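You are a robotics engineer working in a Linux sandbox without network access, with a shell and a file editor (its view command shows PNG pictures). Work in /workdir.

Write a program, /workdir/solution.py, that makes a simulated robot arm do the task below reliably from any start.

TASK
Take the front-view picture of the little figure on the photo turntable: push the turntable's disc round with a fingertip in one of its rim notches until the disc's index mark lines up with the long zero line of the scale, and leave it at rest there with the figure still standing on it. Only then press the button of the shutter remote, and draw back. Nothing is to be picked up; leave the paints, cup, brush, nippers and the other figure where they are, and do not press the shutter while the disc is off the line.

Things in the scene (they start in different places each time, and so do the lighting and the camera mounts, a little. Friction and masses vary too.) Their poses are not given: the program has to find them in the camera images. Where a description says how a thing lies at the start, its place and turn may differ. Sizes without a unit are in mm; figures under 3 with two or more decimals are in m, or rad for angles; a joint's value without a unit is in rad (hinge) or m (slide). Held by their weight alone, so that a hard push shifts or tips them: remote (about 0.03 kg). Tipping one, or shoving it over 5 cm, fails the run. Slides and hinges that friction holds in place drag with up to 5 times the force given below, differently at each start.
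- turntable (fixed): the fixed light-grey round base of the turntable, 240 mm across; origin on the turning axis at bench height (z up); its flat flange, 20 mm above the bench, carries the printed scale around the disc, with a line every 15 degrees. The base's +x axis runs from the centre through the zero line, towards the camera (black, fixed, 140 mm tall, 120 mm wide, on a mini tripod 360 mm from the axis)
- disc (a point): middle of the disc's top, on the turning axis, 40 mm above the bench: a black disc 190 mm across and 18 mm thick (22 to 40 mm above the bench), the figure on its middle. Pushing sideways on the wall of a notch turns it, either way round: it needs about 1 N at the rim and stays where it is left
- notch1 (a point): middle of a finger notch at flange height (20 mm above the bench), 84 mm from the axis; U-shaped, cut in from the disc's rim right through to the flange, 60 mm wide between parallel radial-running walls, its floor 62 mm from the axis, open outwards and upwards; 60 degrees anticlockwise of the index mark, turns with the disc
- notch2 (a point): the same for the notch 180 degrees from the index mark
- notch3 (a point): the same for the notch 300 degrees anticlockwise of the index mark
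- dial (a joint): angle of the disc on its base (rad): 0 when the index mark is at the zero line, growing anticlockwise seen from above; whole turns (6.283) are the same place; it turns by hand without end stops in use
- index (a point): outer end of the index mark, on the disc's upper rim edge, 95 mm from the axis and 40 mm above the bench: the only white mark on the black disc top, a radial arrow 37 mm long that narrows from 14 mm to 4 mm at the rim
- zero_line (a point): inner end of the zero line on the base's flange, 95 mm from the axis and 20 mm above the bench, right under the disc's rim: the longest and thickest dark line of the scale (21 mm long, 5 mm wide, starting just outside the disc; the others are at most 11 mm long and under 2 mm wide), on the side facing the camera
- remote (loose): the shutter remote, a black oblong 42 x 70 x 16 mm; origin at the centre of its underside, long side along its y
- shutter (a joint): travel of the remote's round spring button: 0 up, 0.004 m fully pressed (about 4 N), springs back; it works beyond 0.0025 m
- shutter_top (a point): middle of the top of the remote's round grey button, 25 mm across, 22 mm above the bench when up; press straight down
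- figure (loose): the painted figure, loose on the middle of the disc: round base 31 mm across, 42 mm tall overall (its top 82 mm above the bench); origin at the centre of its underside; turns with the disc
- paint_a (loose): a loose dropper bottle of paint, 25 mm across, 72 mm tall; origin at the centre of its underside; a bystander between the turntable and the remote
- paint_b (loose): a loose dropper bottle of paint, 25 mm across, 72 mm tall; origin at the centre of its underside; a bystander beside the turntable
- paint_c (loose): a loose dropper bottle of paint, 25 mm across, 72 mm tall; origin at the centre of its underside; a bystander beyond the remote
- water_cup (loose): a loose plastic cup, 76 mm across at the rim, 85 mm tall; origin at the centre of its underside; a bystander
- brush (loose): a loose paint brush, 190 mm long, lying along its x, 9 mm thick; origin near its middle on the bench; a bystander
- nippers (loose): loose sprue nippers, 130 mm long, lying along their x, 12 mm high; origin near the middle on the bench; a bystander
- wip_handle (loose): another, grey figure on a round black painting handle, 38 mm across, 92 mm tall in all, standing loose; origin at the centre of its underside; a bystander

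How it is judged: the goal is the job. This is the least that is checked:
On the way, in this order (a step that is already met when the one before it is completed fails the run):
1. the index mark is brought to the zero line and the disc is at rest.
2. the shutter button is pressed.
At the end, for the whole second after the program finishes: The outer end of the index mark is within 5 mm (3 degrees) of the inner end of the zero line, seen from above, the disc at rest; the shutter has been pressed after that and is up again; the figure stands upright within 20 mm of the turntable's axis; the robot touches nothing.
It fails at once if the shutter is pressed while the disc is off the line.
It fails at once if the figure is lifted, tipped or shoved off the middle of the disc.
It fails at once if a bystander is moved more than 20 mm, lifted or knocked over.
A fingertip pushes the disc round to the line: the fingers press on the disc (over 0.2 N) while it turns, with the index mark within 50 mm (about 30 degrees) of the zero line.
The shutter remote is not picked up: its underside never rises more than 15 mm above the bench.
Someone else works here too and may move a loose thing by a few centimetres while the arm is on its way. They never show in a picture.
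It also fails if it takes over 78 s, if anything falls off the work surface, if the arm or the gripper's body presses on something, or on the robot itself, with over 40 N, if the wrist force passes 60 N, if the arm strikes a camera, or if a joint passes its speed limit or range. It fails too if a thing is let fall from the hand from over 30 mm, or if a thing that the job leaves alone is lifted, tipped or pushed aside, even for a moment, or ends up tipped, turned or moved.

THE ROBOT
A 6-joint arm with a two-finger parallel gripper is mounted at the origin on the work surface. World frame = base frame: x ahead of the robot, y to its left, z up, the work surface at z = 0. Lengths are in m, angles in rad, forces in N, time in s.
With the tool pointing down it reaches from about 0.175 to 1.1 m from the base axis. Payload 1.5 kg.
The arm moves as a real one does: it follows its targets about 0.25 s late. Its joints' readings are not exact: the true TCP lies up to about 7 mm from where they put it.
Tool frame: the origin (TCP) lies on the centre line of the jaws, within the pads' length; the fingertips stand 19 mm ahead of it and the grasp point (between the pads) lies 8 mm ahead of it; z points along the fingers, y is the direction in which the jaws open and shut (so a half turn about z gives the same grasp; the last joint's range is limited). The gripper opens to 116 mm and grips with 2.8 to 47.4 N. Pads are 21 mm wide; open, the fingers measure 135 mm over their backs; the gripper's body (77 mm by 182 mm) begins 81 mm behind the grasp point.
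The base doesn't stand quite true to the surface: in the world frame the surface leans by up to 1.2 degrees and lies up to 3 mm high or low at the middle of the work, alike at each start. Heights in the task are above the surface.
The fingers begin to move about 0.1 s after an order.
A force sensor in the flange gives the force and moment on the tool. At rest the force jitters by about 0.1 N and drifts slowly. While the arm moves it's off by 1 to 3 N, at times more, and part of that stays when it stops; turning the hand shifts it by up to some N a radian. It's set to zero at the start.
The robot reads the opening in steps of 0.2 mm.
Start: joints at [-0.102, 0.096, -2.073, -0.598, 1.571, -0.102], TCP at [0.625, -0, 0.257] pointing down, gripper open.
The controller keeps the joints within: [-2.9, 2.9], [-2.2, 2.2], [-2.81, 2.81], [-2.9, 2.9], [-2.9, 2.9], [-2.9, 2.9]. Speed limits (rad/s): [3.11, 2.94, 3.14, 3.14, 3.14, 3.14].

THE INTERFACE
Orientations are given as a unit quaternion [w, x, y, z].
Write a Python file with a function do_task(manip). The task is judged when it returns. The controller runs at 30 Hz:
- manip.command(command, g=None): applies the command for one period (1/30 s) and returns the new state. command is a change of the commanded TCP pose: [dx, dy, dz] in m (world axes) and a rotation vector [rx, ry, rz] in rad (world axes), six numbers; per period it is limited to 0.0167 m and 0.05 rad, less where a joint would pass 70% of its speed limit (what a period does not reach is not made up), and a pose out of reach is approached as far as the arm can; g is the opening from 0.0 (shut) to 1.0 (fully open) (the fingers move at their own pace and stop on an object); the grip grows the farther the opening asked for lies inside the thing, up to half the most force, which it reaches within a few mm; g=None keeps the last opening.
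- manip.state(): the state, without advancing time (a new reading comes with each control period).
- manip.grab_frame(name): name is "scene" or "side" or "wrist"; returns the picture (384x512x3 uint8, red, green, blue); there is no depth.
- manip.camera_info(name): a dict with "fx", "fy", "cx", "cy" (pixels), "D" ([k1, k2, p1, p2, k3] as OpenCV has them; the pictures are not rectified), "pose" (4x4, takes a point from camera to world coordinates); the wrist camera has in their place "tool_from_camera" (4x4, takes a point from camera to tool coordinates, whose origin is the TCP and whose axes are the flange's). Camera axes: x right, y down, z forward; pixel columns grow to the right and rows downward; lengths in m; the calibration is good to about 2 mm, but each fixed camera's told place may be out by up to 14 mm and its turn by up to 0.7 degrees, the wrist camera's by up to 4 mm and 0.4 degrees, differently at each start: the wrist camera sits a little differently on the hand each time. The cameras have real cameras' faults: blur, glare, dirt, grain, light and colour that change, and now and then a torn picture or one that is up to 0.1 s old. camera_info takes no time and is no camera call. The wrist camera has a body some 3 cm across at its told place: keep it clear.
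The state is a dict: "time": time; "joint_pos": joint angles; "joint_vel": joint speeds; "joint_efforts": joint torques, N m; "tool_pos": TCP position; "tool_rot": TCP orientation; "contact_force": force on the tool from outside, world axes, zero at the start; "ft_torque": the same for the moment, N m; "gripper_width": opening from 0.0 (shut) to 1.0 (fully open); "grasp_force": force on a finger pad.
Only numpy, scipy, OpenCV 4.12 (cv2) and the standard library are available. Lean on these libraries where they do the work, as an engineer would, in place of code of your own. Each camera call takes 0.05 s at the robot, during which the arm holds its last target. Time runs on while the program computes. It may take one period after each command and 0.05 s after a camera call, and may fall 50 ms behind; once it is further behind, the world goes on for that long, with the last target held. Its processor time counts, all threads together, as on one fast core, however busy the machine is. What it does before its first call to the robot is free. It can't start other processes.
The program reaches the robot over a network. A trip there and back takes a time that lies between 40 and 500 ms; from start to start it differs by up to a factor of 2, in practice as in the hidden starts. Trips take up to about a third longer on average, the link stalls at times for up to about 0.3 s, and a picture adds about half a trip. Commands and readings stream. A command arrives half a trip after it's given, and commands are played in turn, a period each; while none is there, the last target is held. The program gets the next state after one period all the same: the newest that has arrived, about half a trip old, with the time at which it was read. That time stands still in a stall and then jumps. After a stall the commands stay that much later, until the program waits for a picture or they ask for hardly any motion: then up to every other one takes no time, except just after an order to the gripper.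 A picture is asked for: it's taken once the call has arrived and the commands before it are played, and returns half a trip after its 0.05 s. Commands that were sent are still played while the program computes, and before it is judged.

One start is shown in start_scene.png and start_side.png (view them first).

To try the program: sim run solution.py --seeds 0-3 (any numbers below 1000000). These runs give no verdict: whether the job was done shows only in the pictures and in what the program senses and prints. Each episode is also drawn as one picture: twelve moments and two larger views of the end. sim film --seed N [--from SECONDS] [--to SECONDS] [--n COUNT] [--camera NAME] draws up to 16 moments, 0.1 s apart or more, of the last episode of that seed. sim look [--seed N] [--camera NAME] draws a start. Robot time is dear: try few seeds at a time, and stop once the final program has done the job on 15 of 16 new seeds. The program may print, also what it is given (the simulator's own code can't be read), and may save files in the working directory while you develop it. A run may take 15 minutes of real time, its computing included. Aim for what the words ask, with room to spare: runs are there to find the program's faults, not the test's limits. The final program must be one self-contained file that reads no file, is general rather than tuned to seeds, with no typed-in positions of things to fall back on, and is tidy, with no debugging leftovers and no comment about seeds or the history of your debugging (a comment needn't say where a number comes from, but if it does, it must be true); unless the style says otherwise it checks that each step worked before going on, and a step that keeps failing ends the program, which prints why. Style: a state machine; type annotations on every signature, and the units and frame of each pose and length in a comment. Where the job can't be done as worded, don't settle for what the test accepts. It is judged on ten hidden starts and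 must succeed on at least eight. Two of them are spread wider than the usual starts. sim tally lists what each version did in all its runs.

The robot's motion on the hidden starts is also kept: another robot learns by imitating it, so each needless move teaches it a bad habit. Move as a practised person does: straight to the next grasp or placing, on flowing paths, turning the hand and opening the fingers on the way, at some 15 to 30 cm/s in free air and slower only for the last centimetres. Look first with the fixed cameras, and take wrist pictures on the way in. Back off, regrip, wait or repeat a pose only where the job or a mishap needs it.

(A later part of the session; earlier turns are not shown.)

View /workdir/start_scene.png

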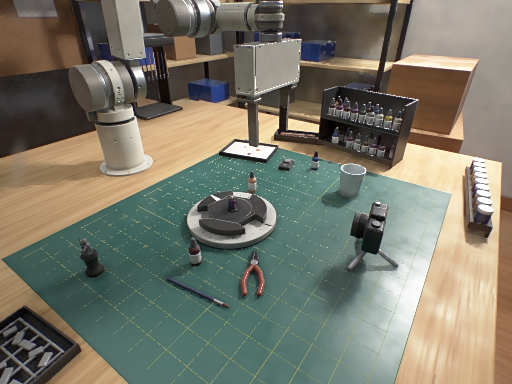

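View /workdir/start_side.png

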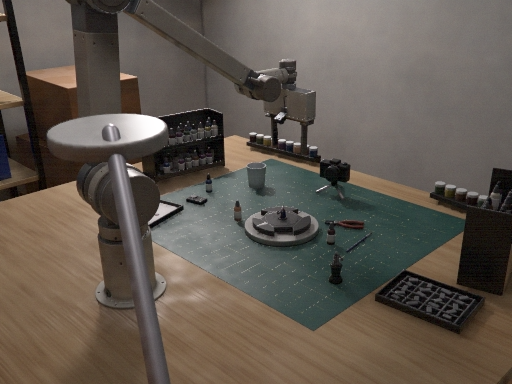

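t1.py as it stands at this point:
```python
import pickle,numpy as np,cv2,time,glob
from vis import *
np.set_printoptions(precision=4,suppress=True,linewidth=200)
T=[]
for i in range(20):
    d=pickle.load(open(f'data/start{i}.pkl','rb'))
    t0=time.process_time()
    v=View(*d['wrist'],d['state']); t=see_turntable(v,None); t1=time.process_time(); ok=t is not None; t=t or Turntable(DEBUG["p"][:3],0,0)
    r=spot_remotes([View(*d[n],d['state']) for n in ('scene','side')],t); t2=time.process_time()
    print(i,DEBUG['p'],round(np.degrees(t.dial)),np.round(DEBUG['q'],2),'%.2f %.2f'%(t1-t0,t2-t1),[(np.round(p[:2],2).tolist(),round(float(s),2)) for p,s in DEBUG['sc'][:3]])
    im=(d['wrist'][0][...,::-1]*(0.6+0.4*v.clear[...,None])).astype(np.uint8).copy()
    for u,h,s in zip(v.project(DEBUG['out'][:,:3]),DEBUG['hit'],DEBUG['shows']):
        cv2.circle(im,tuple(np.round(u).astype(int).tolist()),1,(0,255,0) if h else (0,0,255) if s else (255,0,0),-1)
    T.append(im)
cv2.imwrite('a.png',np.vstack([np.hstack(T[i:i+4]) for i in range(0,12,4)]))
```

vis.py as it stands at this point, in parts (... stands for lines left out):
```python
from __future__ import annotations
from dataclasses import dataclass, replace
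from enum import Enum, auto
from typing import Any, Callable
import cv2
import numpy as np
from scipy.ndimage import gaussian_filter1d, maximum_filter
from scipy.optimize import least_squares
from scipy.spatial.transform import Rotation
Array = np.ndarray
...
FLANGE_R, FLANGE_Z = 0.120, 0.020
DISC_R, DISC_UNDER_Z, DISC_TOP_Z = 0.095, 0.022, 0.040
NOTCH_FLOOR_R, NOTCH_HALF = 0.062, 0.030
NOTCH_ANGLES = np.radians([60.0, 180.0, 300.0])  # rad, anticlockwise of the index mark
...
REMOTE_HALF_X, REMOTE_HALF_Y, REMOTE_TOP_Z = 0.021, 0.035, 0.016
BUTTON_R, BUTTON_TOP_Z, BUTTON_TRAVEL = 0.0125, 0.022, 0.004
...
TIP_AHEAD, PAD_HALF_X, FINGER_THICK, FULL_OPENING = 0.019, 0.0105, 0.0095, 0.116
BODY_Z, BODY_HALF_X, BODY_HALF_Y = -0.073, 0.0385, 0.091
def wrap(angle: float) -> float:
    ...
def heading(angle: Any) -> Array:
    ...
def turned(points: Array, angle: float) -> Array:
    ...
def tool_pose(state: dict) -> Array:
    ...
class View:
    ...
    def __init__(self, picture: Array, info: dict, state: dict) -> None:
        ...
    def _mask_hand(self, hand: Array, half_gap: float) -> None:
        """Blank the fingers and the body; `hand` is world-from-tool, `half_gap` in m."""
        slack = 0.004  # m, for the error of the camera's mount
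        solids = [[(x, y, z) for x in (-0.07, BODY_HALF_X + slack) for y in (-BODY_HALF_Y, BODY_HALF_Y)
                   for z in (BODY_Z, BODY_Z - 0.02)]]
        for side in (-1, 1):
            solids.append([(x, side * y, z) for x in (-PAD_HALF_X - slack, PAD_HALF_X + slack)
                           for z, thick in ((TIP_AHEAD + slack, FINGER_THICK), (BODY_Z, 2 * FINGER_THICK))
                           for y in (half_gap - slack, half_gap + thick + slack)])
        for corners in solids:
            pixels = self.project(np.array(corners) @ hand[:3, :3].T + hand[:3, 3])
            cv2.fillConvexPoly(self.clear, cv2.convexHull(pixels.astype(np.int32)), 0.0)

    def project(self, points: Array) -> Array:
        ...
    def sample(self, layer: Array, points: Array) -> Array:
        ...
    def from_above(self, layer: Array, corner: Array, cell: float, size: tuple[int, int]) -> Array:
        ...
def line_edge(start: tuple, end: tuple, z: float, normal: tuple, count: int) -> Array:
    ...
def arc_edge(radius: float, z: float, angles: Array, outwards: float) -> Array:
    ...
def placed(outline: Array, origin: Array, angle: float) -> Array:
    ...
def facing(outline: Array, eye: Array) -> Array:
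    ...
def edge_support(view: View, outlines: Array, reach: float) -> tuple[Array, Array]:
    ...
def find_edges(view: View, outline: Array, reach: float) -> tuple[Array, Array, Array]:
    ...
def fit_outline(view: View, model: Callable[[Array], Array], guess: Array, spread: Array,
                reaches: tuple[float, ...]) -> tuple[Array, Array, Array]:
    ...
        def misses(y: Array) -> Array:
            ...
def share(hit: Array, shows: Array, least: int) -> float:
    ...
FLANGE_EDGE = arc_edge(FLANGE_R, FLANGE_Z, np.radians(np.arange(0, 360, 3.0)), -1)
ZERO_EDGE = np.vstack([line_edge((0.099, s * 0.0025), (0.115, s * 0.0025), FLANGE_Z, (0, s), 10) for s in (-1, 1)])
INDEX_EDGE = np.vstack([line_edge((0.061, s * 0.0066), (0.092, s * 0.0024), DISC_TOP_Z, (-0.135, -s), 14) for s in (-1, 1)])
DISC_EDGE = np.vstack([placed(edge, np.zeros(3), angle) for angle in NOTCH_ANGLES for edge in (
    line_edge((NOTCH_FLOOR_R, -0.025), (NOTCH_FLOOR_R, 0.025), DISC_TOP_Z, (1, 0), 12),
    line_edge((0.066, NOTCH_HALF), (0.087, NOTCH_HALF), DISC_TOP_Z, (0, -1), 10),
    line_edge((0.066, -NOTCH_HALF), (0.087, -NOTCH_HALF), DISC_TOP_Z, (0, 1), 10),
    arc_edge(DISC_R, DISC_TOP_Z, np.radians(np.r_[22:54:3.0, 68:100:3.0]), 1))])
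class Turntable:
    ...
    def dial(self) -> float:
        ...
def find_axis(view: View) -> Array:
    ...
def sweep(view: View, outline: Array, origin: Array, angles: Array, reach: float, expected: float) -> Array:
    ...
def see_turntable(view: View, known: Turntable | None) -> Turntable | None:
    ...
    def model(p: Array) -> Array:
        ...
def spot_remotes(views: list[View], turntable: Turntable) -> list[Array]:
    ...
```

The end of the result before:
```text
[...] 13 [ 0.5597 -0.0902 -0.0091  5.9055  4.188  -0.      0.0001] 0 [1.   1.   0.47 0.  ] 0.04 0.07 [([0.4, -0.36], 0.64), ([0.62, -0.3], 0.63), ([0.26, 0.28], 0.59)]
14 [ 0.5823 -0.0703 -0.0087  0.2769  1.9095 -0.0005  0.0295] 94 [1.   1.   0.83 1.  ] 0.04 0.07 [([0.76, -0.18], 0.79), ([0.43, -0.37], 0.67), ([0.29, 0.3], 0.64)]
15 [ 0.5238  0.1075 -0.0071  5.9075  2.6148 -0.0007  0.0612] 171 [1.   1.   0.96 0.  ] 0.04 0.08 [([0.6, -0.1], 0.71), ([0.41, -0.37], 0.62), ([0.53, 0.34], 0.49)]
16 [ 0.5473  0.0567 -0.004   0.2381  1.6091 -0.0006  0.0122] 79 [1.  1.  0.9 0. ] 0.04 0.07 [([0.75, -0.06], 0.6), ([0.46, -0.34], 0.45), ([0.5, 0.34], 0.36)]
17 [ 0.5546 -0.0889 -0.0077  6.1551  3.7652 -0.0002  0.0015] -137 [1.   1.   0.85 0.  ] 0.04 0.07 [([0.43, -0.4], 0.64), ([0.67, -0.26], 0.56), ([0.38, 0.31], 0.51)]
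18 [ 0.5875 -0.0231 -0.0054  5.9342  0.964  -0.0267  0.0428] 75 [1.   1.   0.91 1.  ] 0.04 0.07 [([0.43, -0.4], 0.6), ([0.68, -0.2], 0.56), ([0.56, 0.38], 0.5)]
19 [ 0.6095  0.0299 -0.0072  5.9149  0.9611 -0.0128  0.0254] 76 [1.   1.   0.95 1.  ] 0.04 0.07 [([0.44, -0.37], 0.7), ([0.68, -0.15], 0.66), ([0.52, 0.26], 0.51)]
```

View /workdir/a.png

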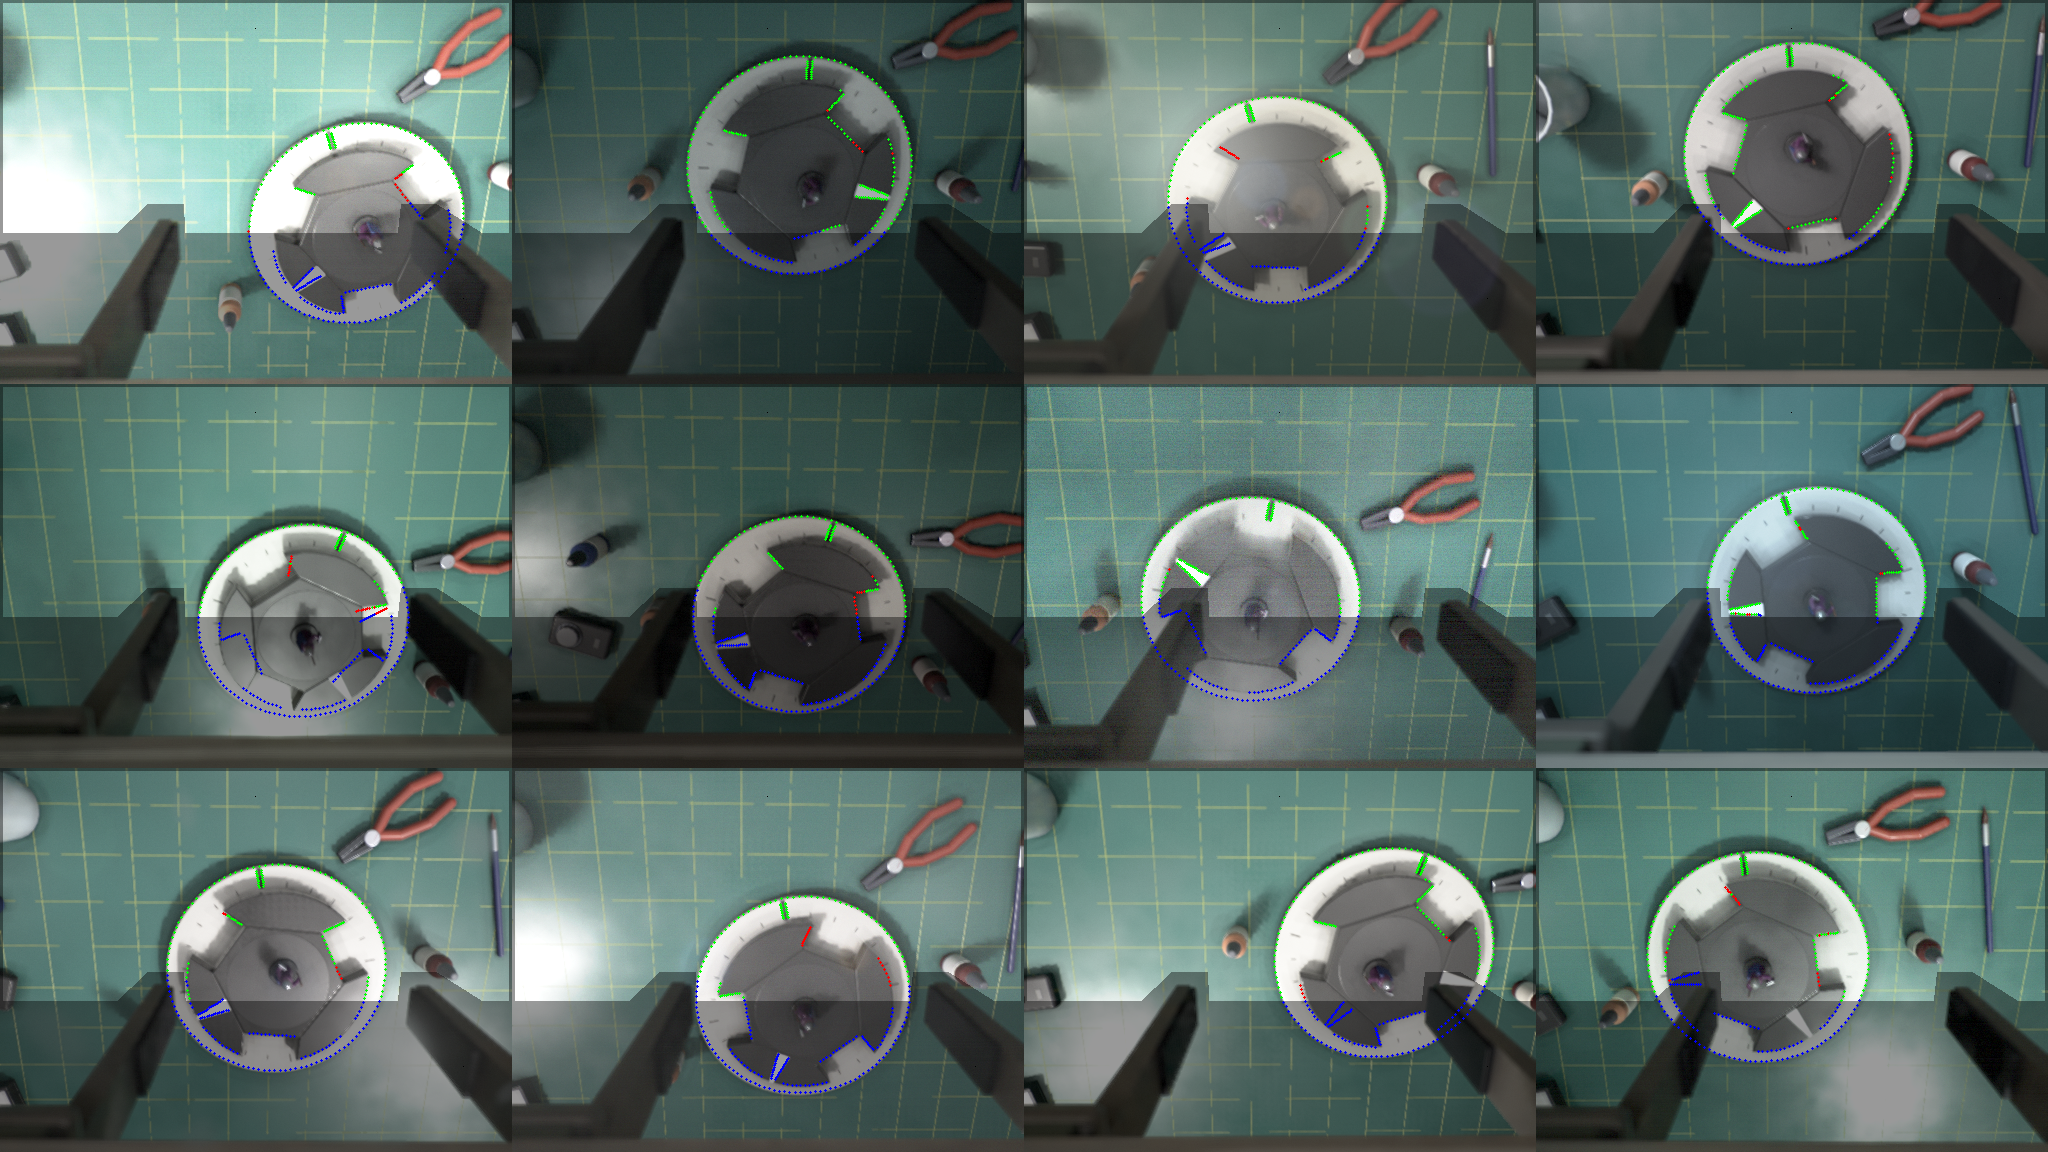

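```bash
cd /workdir; python3 - <<'E'
s=open('vis.py').read()
s=s.replace("""for x in (-0.07, BODY_HALF_X + slack) for y in (-BODY_HALF_Y, BODY_HALF_Y)
                   for z in (BODY_Z, BODY_Z - 0.02)]]""","""for x in (-0.07, PAD_HALF_X + slack) for y in (-BODY_HALF_Y, BODY_HALF_Y)
                   for z in (BODY_Z, BODY_Z - 0.02)]]""").replace("slack = 0.004","slack = 0.003")
open('vis.py','w').write(s)
E
OMP_NUM_THREADS=1 python3 t1.py | cut -c1-110
```

View /workdir/a.png

```text
0 [ 0.5256 -0.0969 -0.0104  0.3292  2.3089 -0.0185  0.0204] 113 [0.93 1.   0.67 0.75] 0.04 0.06 [([0.43, -0.34
1 [ 0.5924 -0.0175 -0.0081  6.2198  4.4791 -0.0148  0.0276] -100 [1.   1.   0.78 1.  ] 0.03 0.06 [([0.73, -0.2
2 [ 0.5526  0.0193 -0.0073  0.2708  2.1301 -0.001   0.0215] 107 [1.   1.   0.89 1.  ] 0.03 0.06 [([0.76, -0.07
3 [ 0.6048  0.0097 -0.0056  0.0928  2.314   0.0015  0.0291] 127 [1.   1.   0.88 1.  ] 0.03 0.06 [([0.76, -0.15
4 [ 0.5068 -0.0374 -0.0108  5.9387  3.7432 -0.0133  0.0205] -126 [0.93 1.   0.79 1.  ] 0.04 0.05 [([0.57, -0.2
5 [ 0.5154 -0.019  -0.0105  5.9954  1.7741 -0.0141  0.0242] 118 [1.   1.   0.78 1.  ] 0.03 0.05 [([0.41, -0.4]
6 [ 0.5369  0.0485 -0.0034  6.0846  0.8833 -0.0108  0.021 ] 62 [0.97 1.   0.85 1.  ] 0.03 0.05 [([0.45, -0.37]
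7 [ 0.5461 -0.0105 -0.0072  0.3207  1.6518 -0.0214  0.0191] 76 [1.   1.   0.87 1.  ] 0.03 0.05 [([0.73, -0.12]
8 [ 0.5529 -0.0055 -0.0075  0.1709  2.0104 -0.0158  0.0144] 105 [1.   1.   0.89 1.  ] 0.03 0.05 [([0.72, -0.15
9 [ 0.5206 -0.0227 -0.0071  0.2124  2.7492 -0.0007  0.0255] 145 [1.   1.   0.88 1.  ] 0.03 0.06 [([0.38, -0.35
10 [ 0.5691 -0.0978 -0.012   5.9872  4.4969 -0.0162  0.0269] -85 [1.   1.   0.85 0.  ] 0.03 0.05 [([0.54, 0.31
11 [ 0.5656  0.0532 -0.0081  0.1195  3.7839 -0.013   0.0165] -150 [1.   1.   0.81 1.  ] 0.03 0.05 [([0.43, -0.
12 [ 0.5121  0.1115 -0.0018  5.8999  0.5253 -0.0119  0.0276] 52 [1.   1.   0.98 1.  ] 0.03 0.05 [([0.57, -0.08
13 [ 0.5594 -0.0907 -0.008   5.9099  2.1618 -0.0082  0.0178] 145 [1.   1.   0.84 1.  ] 0.03 0.05 [([0.4, -0.36
14 [ 0.5823 -0.0704 -0.0086  0.2773  1.9129 -0.001   0.0291] 94 [1.   1.   0.86 1.  ] 0.03 0.06 [([0.76, -0.18
15 [ 0.5242  0.1069 -0.0018  5.9094  2.6054 -0.0204  0.03  ] 171 [1.   1.   0.97 0.  ] 0.03 0.06 [([0.6, -0.1]
16 [ 0.5471  0.0568 -0.0042  0.239   1.6078 -0.0109  0.0116] 78 [1.   1.   0.95 0.  ] 0.03 0.06 [([0.75, -0.06
17 [ 0.5543 -0.0895 -0.007   6.1577  3.7689 -0.013   0.02  ] -137 [1.   1.   0.87 1.  ] 0.03 0.06 [([0.43, -0.
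18 [ 0.5875 -0.023  -0.006   5.9351  0.9642 -0.0131  0.0307] 75 [1.  1.  0.9 1. ] 0.03 0.06 [([0.43, -0.4], 0.
19 [ 0.6094  0.0298 -0.0074  5.9163  0.9598 -0.0011  0.0239] 76 [1.   1.   0.94 1.  ] 0.03 0.06 [([0.44, -0.37
```

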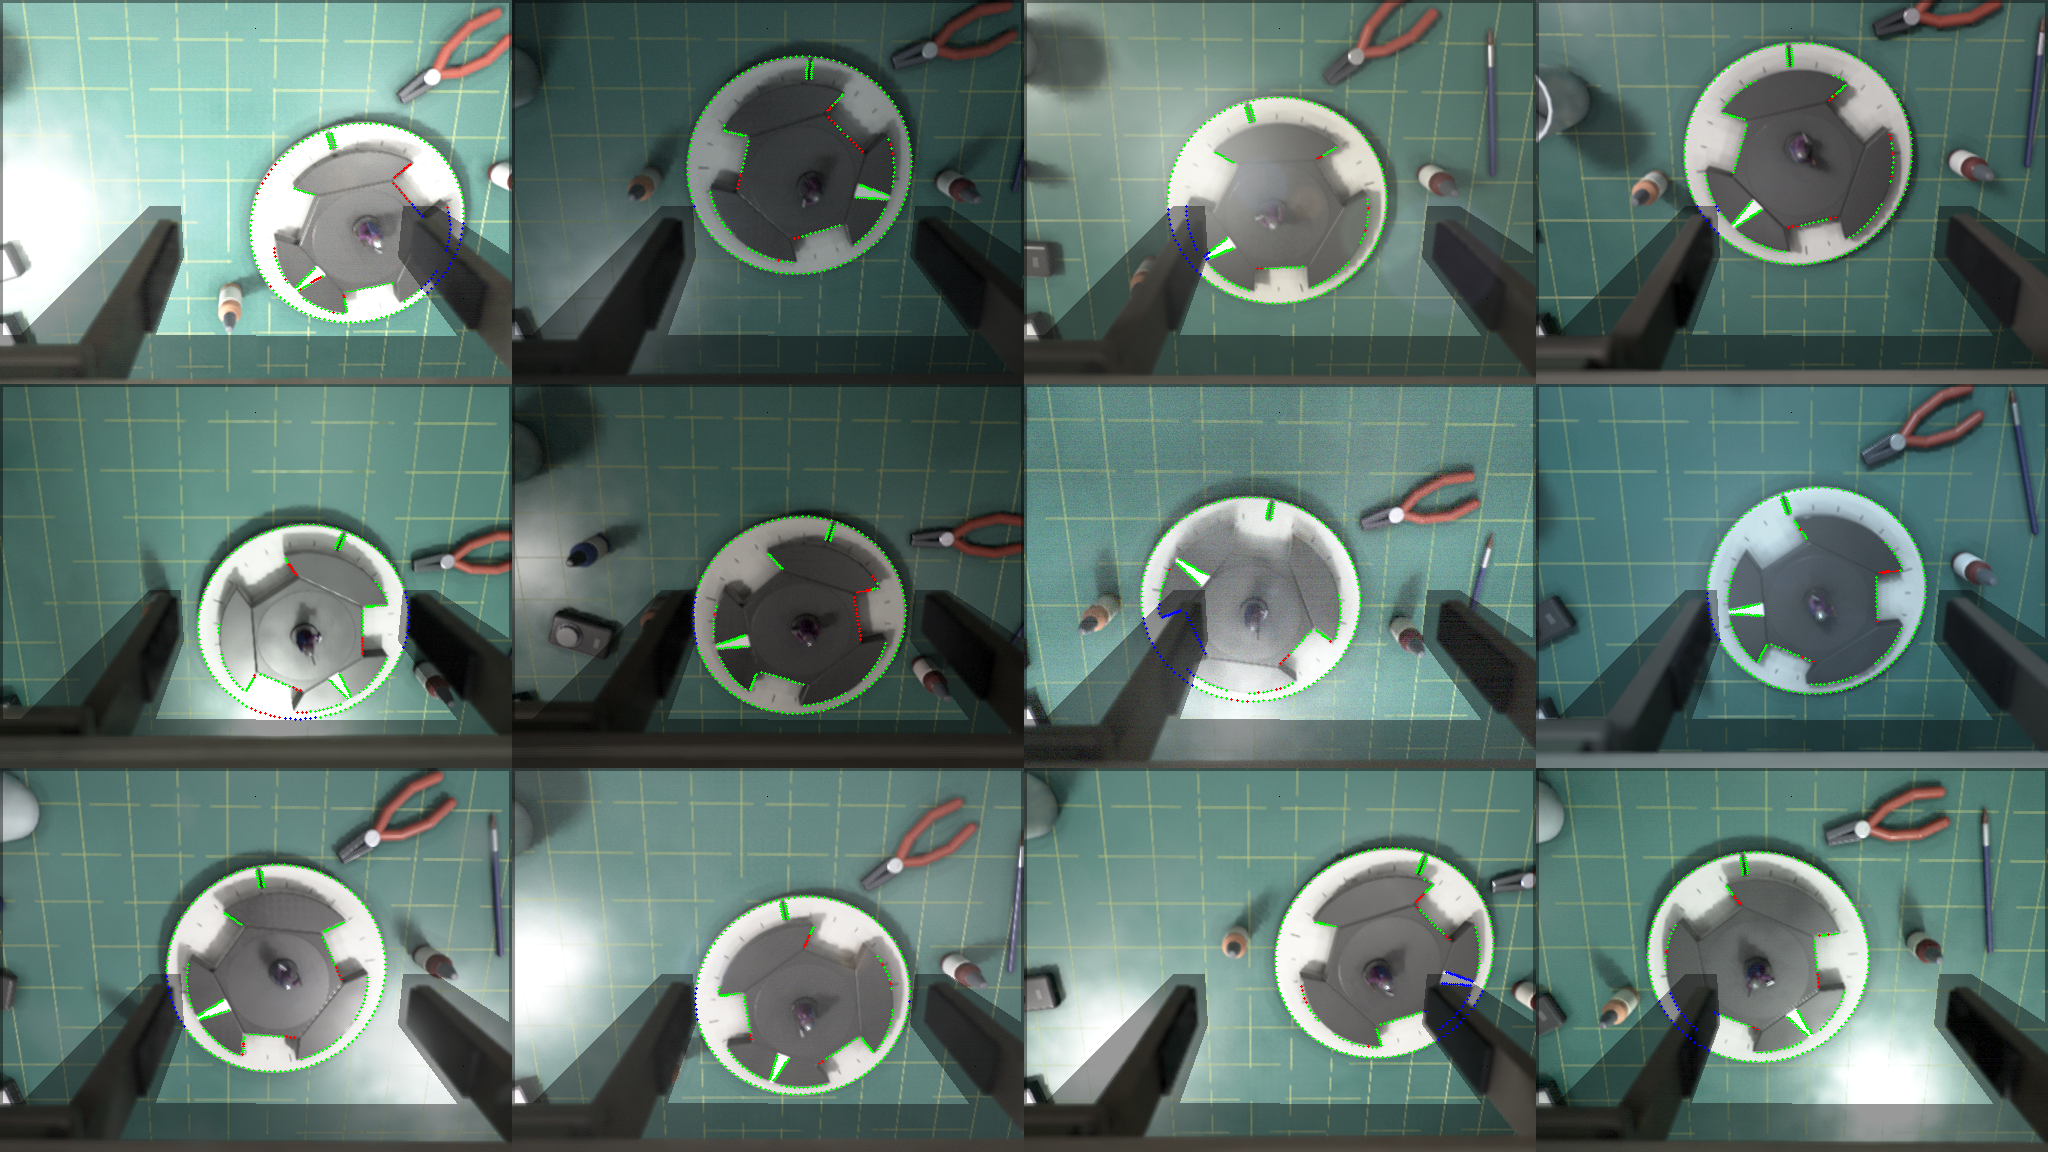

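```bash
cd /workdir; cat > t2.py <<'E'
import pickle,numpy as np,cv2,time,glob,sys
from vis import *
def score_view(view,corner,cell,size):
    red, green, blue = cv2.split(np.log(view.from_above(view.rgb, corner, cell, size) + 8))
    y, x = np.mgrid[-14:15, -14:15] * cell
    radius, bearing = np.hypot(x, y), np.arctan2(y, x)
    masks = [radius < 0.021] + [(np.abs(radius - 0.058) < 0.009) & (np.cos(bearing - a) > np.cos(np.pi/12)) for a in np.arange(12) * np.pi / 6]
    def mean(l,m): return cv2.filter2D(l,-1,np.float32(m/m.sum()))
    matness = 1.5*green - red
    around=np.stack([mean(matness,m) for m in masks[1:]])
    around.sort(axis=0)
    level=np.median(around,axis=0)
    mid=mean(matness,masks[0])
    # whole middle must be dark
    mid=mid+np.sqrt(np.maximum(mean(matness**2,masks[0])-mid**2,0))*A
    contrast=level-mid
    rough=level-around[:2].mean(axis=0)+around[-2:].mean(axis=0)-level
    s=(contrast)/(np.abs(contrast)+B*rough+0.1)
    shows = cv2.erode(view.from_above(view.clear, corner, cell, size), np.ones((15, 15))) > 0.99
    return np.clip(s,0,None)*shows, matness
A,B=float(sys.argv[1]),float(sys.argv[2])
T=[]
for i in range(20):
    d=pickle.load(open(f'data/start{i}.pkl','rb'))
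    cell, size = 0.005, (180, 280)
    corner = np.array([0.15, -0.70, REMOTE_TOP_Z / 2])
    r=[score_view(View(*d[n],d['state']),corner,cell,size) for n in ('scene','side')]
    scores=[a for a,b in r]
    near = [cv2.dilate(score, cv2.getStructuringElement(cv2.MORPH_ELLIPSE, (11, 11))) for score in scores]
    total = cv2.GaussianBlur(near[0]+near[1], (0, 0), 2.0)
    rows, columns = np.nonzero((total == maximum_filter(total, 21)) & (total > 0.05))
    order = np.argsort(-total[rows, columns])
    print(i,[(round(float(corner[0] + cell * columns[k]),2), round(float(corner[1] + cell * rows[k]),2),round(float(total[rows[k],columns[k]]),2)) for k in order[:4]])
    T.append(np.hstack([(r[0][1]-1.5)*130,(r[1][1]-1.5)*130,scores[0]*300,scores[1]*300])[::-1].clip(0,255))
cv2.imwrite('a.png',np.vstack([np.hstack(T[i:i+3]) for i in range(0,15,3)]).astype(np.uint8))
E
python3 t2.py 0.5 1
```

View /workdir/a.png

```text
0 [(0.47, 0.32, 1.16), (0.43, -0.34, 1.05), (0.7, -0.21, 0.95), (0.48, -0.05, 0.89)]
1 [(0.57, 0.32, 1.21), (0.73, -0.21, 1.15), (0.42, -0.4, 1.02), (0.38, 0.29, 0.91)]
2 [(0.76, -0.08, 1.22), (0.5, 0.34, 1.14), (0.44, -0.34, 1.11), (0.54, 0.09, 0.94)]
3 [(0.52, 0.32, 1.44), (0.76, -0.15, 1.18), (0.44, -0.35, 1.09), (0.66, 0.22, 0.95)]
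4 [(0.47, 0.37, 1.32), (0.57, -0.25, 1.15), (0.38, -0.34, 1.06), (0.33, 0.31, 0.88)]
5 [(0.5, 0.24, 1.15), (0.61, -0.22, 1.11), (0.41, -0.4, 1.08), (0.59, 0.22, 0.9)]
6 [(0.67, -0.13, 1.16), (0.45, -0.37, 1.14), (0.49, 0.38, 1.1), (0.39, 0.33, 0.94)]
7 [(0.51, 0.32, 1.35), (0.73, -0.11, 1.16), (0.4, -0.35, 1.09), (1.04, 0.62, 1.07)]
8 [(0.54, 0.3, 1.34), (0.73, -0.16, 1.11), (0.43, -0.36, 0.97), (0.51, 0.17, 0.91)]
9 [(0.56, 0.36, 1.21), (0.38, -0.35, 1.06), (0.68, -0.14, 1.01), (0.56, 0.02, 0.91)]
10 [(0.54, 0.33, 1.32), (0.67, -0.28, 1.11), (0.41, -0.36, 1.0), (0.39, 0.34, 0.96)]
11 [(0.73, -0.09, 1.11), (0.42, -0.37, 1.1), (0.5, 0.33, 1.09), (0.54, 0.09, 0.87)]
12 [(0.57, -0.1, 1.14), (0.41, -0.32, 1.13), (0.58, 0.36, 0.78), (0.38, 0.31, 0.78)]
13 [(0.56, 0.27, 1.35), (0.62, -0.31, 1.15), (0.4, -0.36, 1.05), (0.27, 0.28, 0.95)]
14 [(0.49, 0.33, 1.28), (0.77, -0.18, 1.15), (0.42, -0.36, 1.11), (0.29, 0.3, 0.98)]
15 [(0.53, 0.35, 1.25), (0.41, -0.36, 1.15), (0.59, -0.11, 1.14), (0.39, 0.31, 0.84)]
16 [(0.75, -0.06, 1.15), (0.45, -0.34, 1.06), (0.49, 0.34, 1.03), (0.33, 0.3, 0.87)]
17 [(0.67, -0.28, 1.09), (0.42, -0.4, 1.07), (0.54, 0.4, 1.02), (0.38, 0.31, 0.94)]
18 [(0.56, 0.4, 1.3), (0.68, -0.22, 1.1), (0.42, -0.4, 1.06), (0.21, 0.44, 0.85)]
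19 [(0.52, 0.28, 1.35), (0.43, -0.37, 1.17), (0.68, -0.16, 1.14), (0.37, 0.32, 0.91)]
```

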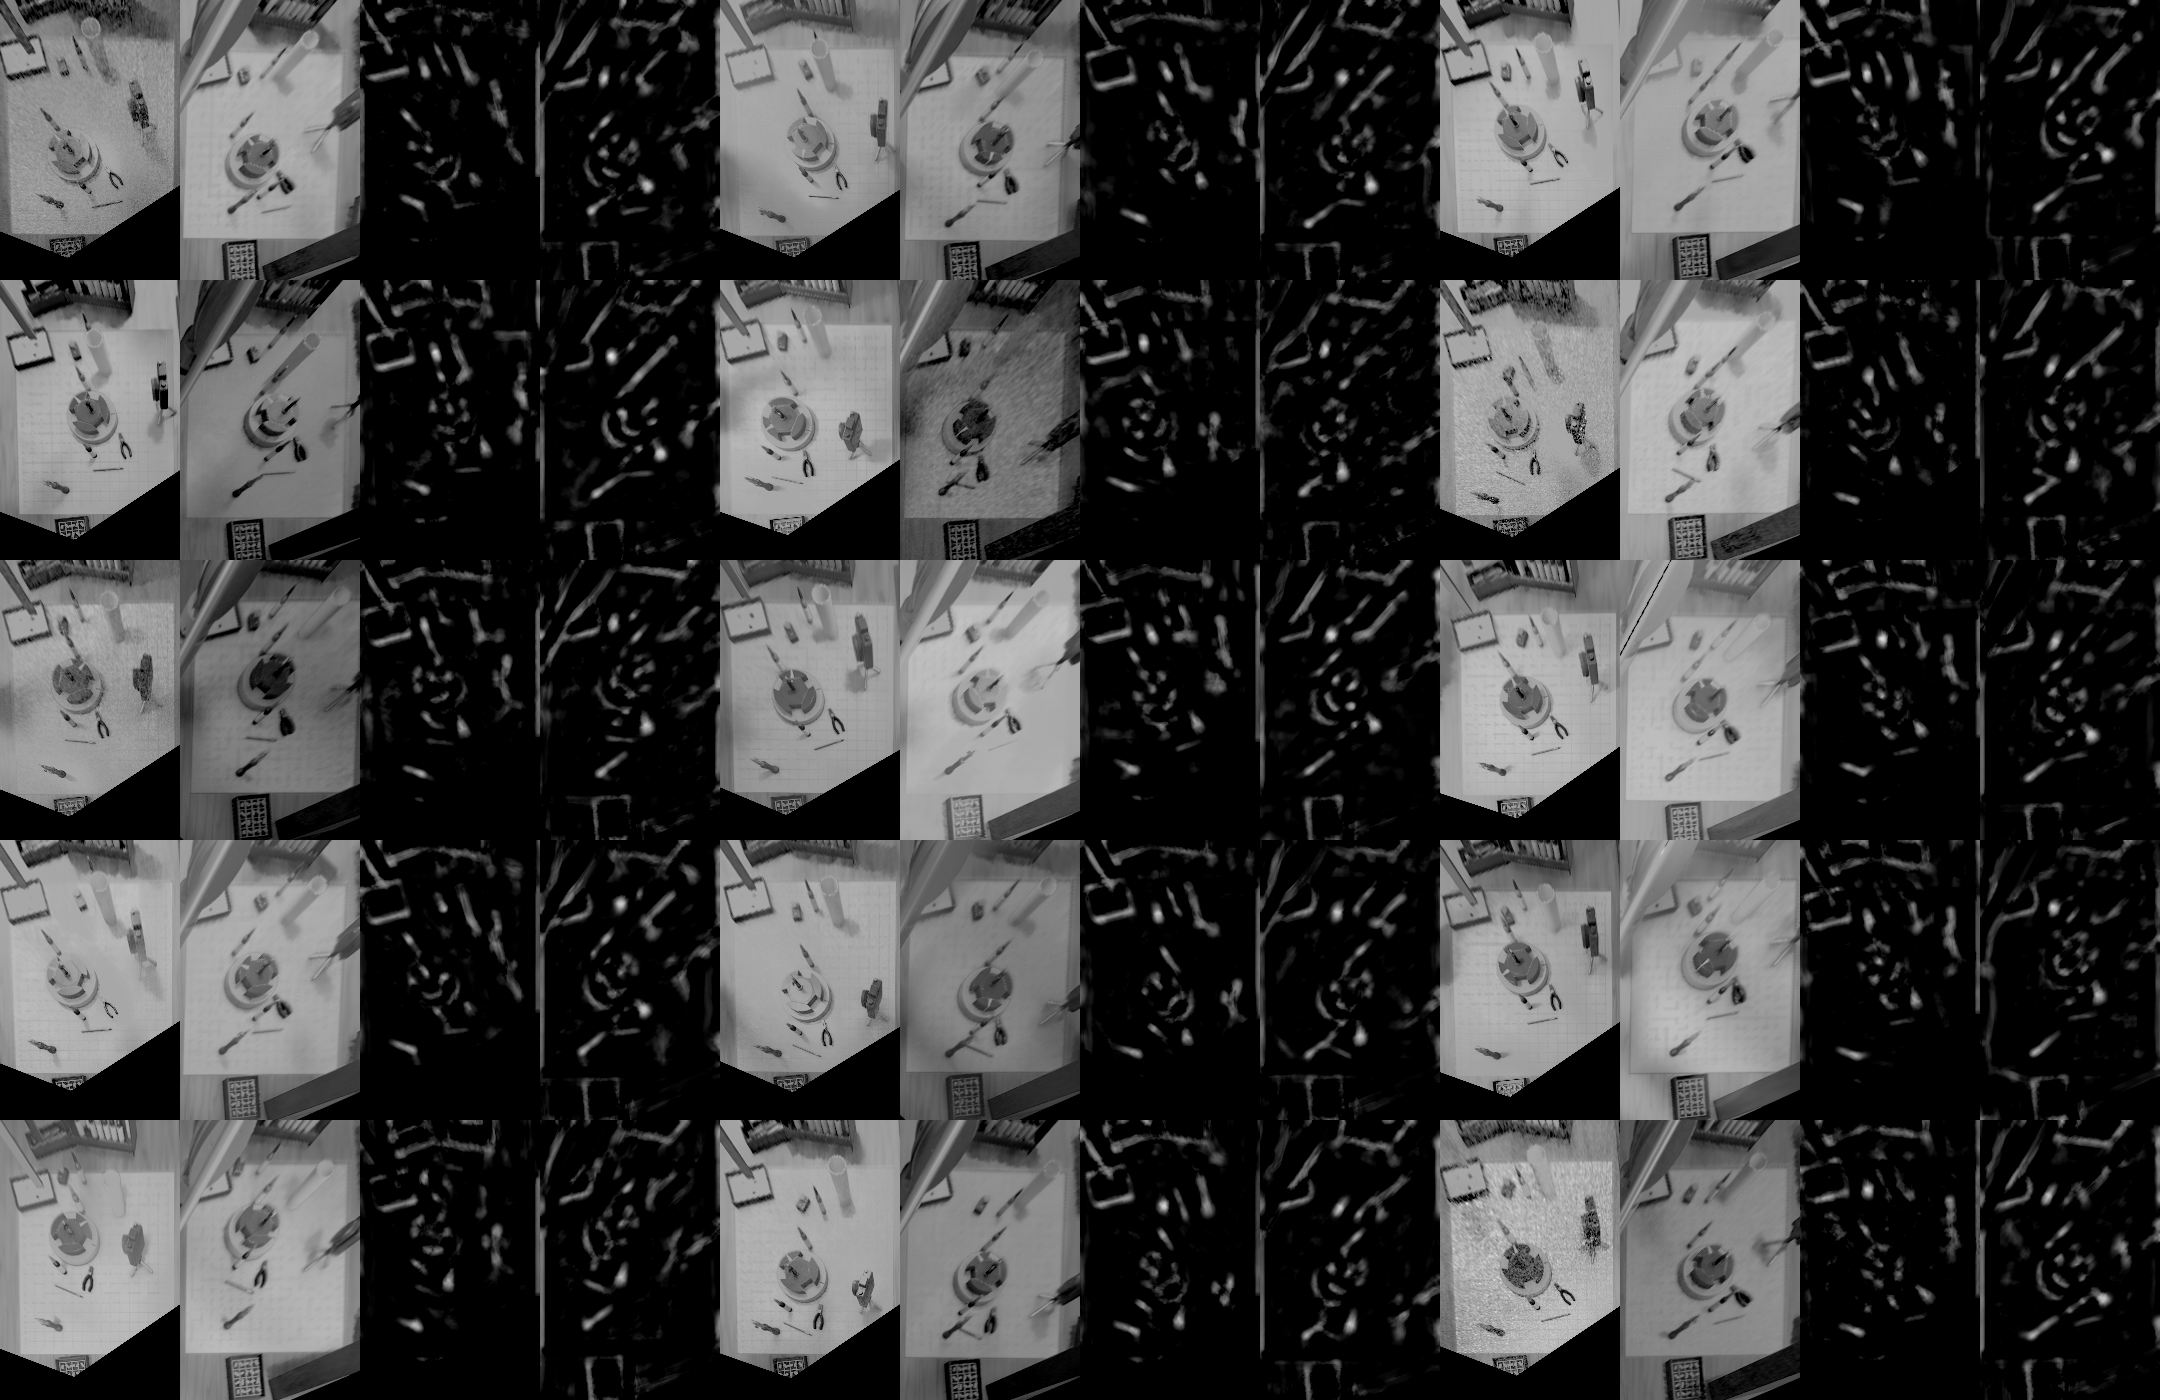

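```bash
cd /workdir; sed -i "s/k=len.*/k=len([f for f in os.listdir('\/workdir\/data') if f.startswith('start')])/" probe.py; cat > t2.py <<'E'
import pickle,numpy as np,cv2,time,glob,sys
from vis import *
def score_view(view,corner,cell,size):
    y, x = np.mgrid[-14:15, -14:15] * cell
    radius, bearing = np.hypot(x, y), np.arctan2(y, x)
    def mean(l,m): return cv2.filter2D(l,-1,np.float32(m/m.sum()))
    red, green, blue = cv2.split(np.log(view.rgb + 8))
    mat=1.5*green-red
    matness=view.from_above(mat,corner,cell,size)
    around=np.sort([mean(matness,(np.abs(radius - 0.058) < 0.009) & (np.cos(bearing - a) > np.cos(np.pi/12))) for a in np.arange(12) * np.pi / 6],axis=0)
    level=around[6]
    mid=mean(matness,radius<0.021)
    mid=mid+np.sqrt(np.maximum(mean(matness**2,radius<0.021)-mid**2,0))*A
    contrast=np.maximum(level-mid,0)
    rough=around[-2:].mean(axis=0)-around[:2].mean(axis=0)
    s=contrast/(contrast+B*rough+0.1)
    redness=mean(view.from_above(red-green,corner,cell,size),radius<0.021)
    above=mean(view.from_above(mat,corner+(0,0,0.04),cell,size),radius<0.012)
    tall=np.clip((level-above)/(contrast+0.1),0,1)
    s=s*(1-C*tall)*np.clip(1-E*np.maximum(redness-0.05,0),0,1)
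    shows = cv2.erode(view.from_above(view.clear, corner, cell, size), np.ones((15, 15))) > 0.99
    return s*shows, redness
A,B,C,E=map(float,sys.argv[1:5])
T=[]
N=len(glob.glob('data/start*'))
mar=[]
for i in range(N):
    d=pickle.load(open(f'data/start{i}.pkl','rb'))
    cell, size = 0.005, (180, 280)
    corner = np.array([0.15, -0.70, REMOTE_TOP_Z / 2])
    r=[score_view(View(*d[n],d['state']),corner,cell,size) for n in ('scene','side')]
    scores=[a for a,b in r]
    near = [cv2.dilate(cv2.GaussianBlur(score,(0,0),1.0), cv2.getStructuringElement(cv2.MORPH_ELLIPSE, (11, 11))) for score in scores]
    total = cv2.GaussianBlur(near[0]+near[1], (0, 0), 1.5)
    rows, columns = np.nonzero((total == maximum_filter(total, 21)) & (total > 0.05))
    order = np.argsort(-total[rows, columns])
    c=[(round(float(corner[0] + cell * columns[k]),2), round(float(corner[1] + cell * rows[k]),2),round(float(total[rows[k],columns[k]]),2),[round(float(b[rows[k],columns[k]]),2) for a,b in r]) for k in order[:30]]
    g=lambda q:0.4<q[0]<0.6 and 0.2<q[1]<0.43
    mar.append(round(max([q[2] for q in c if g(q)]+[0])-max(q[2] for q in c if not g(q)),2))
    if len(sys.argv)>5: print(i,c[:3])
print(sys.argv[1:],sorted(mar))
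E
python3 t2.py 0.5 1 0.7 3 v; for a in "0.5 0.5 0.7 3" "1 1 0.7 3" "0.5 2 0.7 3" "0.5 1 0.4 3" "0.5 1 1 3" "1 0.5 0.5 1.5" "1.5 1 0.5 2"; do python3 t2.py $a; done
```

```text
0 [(0.47, 0.32, 1.1, [-0.1, -0.0]), (0.35, 0.32, 0.75, [-0.1, -0.0]), (0.48, -0.06, 0.71, [0.02, 0.0])]
1 [(0.57, 0.32, 1.16, [-0.08, -0.08]), (0.39, 0.29, 0.84, [-0.09, -0.17]), (0.58, -0.17, 0.64, [0.01, -0.02])]
2 [(0.5, 0.34, 1.12, [-0.1, -0.09]), (0.54, 0.09, 0.81, [0.09, 0.03]), (0.73, 0.27, 0.68, [-0.21, -0.22])]
3 [(0.52, 0.32, 1.36, [-0.02, 0.05]), (0.54, 0.05, 0.77, [0.01, 0.07]), (0.4, 0.29, 0.72, [0.12, -0.02])]
4 [(0.47, 0.36, 1.1, [-0.08, 0.12]), (0.37, 0.32, 0.76, [-0.18, 0.14]), (0.57, -0.23, 0.67, [0.12, 0.26])]
5 [(0.5, 0.24, 1.11, [-0.05, -0.19]), (0.32, 0.31, 0.71, [-0.08, -0.31]), (0.48, 0.01, 0.71, [0.04, 0.03])]
6 [(0.49, 0.38, 1.09, [-0.26, -0.1]), (0.61, 0.12, 0.66, [0.04, 0.04]), (0.54, 0.17, 0.59, [0.01, 0.02])]
7 [(0.51, 0.32, 1.28, [0.0, -0.07]), (0.54, 0.11, 0.85, [0.01, -0.03]), (0.39, 0.33, 0.82, [-0.11, -0.12])]
8 [(0.55, 0.3, 1.29, [-0.03, -0.09]), (0.4, 0.29, 0.76, [-0.06, -0.14]), (0.5, 0.17, 0.74, [-0.1, -0.19])]
9 [(0.56, 0.36, 1.1, [-0.08, -0.06]), (0.56, 0.03, 0.82, [0.02, 0.02]), (0.33, 0.31, 0.8, [-0.2, -0.08])]
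10 [(0.54, 0.33, 1.25, [-0.02, -0.01]), (0.4, 0.34, 0.84, [-0.07, -0.11]), (0.54, -0.23, 0.67, [-0.03, -0.08])]
11 [(0.5, 0.33, 1.03, [-0.15, -0.15]), (0.58, 0.17, 0.66, [-0.04, 0.03]), (0.34, 0.31, 0.64, [-0.03, -0.17])]
12 [(0.57, -0.11, 0.93, [0.07, 0.02]), (0.3, 0.29, 0.73, [-0.0, -0.36]), (0.44, -0.29, 0.73, [-0.29, -0.22])]
13 [(0.56, 0.27, 1.29, [-0.01, -0.05]), (0.62, -0.32, 0.92, [0.02, 0.11]), (0.29, 0.28, 0.83, [-0.03, -0.14])]
14 [(0.49, 0.33, 1.24, [-0.05, -0.09]), (0.29, 0.3, 0.87, [-0.12, -0.02]), (0.52, 0.02, 0.66, [0.09, 0.0])]
15 [(0.53, 0.35, 1.16, [0.04, -0.01]), (0.39, 0.31, 0.78, [-0.08, -0.06]), (0.59, -0.12, 0.71, [-0.08, 0.29])]
16 [(0.49, 0.34, 0.95, [-0.0, 0.0]), (0.33, 0.3, 0.78, [-0.01, -0.08]), (0.57, 0.17, 0.75, [0.01, 0.03])]
17 [(0.38, 0.31, 0.84, [-0.15, 0.04]), (0.55, 0.4, 0.78, [-0.07, 0.0]), (0.26, 0.28, 0.77, [-0.16, 0.05])]
18 [(0.55, 0.39, 1.09, [-0.01, -0.08]), (0.41, 0.34, 0.78, [-0.06, -0.17]), (0.68, -0.23, 0.75, [0.07, 0.19])]
19 [(0.52, 0.28, 1.22, [-0.01, -0.11]), (0.38, 0.32, 0.76, [-0.13, -0.02]), (0.3, 0.3, 0.76, [-0.1, -0.03])]
['0.5', '1', '0.7', '3', 'v'] [-0.37, -0.06, 0.17, 0.28, 0.31, 0.32, 0.34, 0.34, 0.35, 0.37, 0.37, 0.37, 0.38, 0.4, 0.41, 0.43, 0.43, 0.46, 0.53, 0.59]
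['0.5', '0.5', '0.7', '3'] [-0.47, -0.12, 0.13, 0.22, 0.25, 0.25, 0.27, 0.27, 0.29, 0.29, 0.29, 0.31, 0.32, 0.32, 0.33, 0.35, 0.36, 0.43, 0.45, 0.48]
['1', '1', '0.7', '3'] [-0.18, -0.11, 0.2, 0.28, 0.37, 0.37, 0.41, 0.43, 0.44, 0.45, 0.46, 0.47, 0.48, 0.5, 0.5, 0.5, 0.51, 0.55, 0.6, 0.63]
['0.5', '2', '0.7', '3'] [-0.26, -0.01, 0.18, 0.28, 0.32, 0.32, 0.33, 0.34, 0.36, 0.36, 0.36, 0.38, 0.4, 0.4, 0.42, 0.46, 0.47, 0.47, 0.51, 0.65]
['0.5', '1', '0.4', '3'] [-0.3, 0.01, 0.17, 0.29, 0.3, 0.32, 0.33, 0.34, 0.35, 0.35, 0.36, 0.37, 0.37, 0.39, 0.4, 0.41, 0.44, 0.47, 0.5, 0.59]
['0.5', '1', '1', '3'] [-0.37, -0.12, 0.17, 0.27, 0.31, 0.31, 0.33, 0.34, 0.34, 0.36, 0.36, 0.37, 0.37, 0.4, 0.42, 0.42, 0.44, 0.45, 0.53, 0.59]
['1', '0.5', '0.5', '1.5'] [-0.23, -0.1, 0.17, 0.23, 0.28, 0.3, 0.34, 0.34, 0.38, 0.39, 0.39, 0.41, 0.42, 0.42, 0.43, 0.44, 0.47, 0.48, 0.49, 0.52]
['1.5', '1', '0.5', '2'] [-0.26, -0.18, 0.11, 0.22, 0.23, 0.24, 0.31, 0.38, 0.42, 0.48, 0.49, 0.49, 0.49, 0.52, 0.56, 0.56, 0.58, 0.63, 0.66, 0.67]
```

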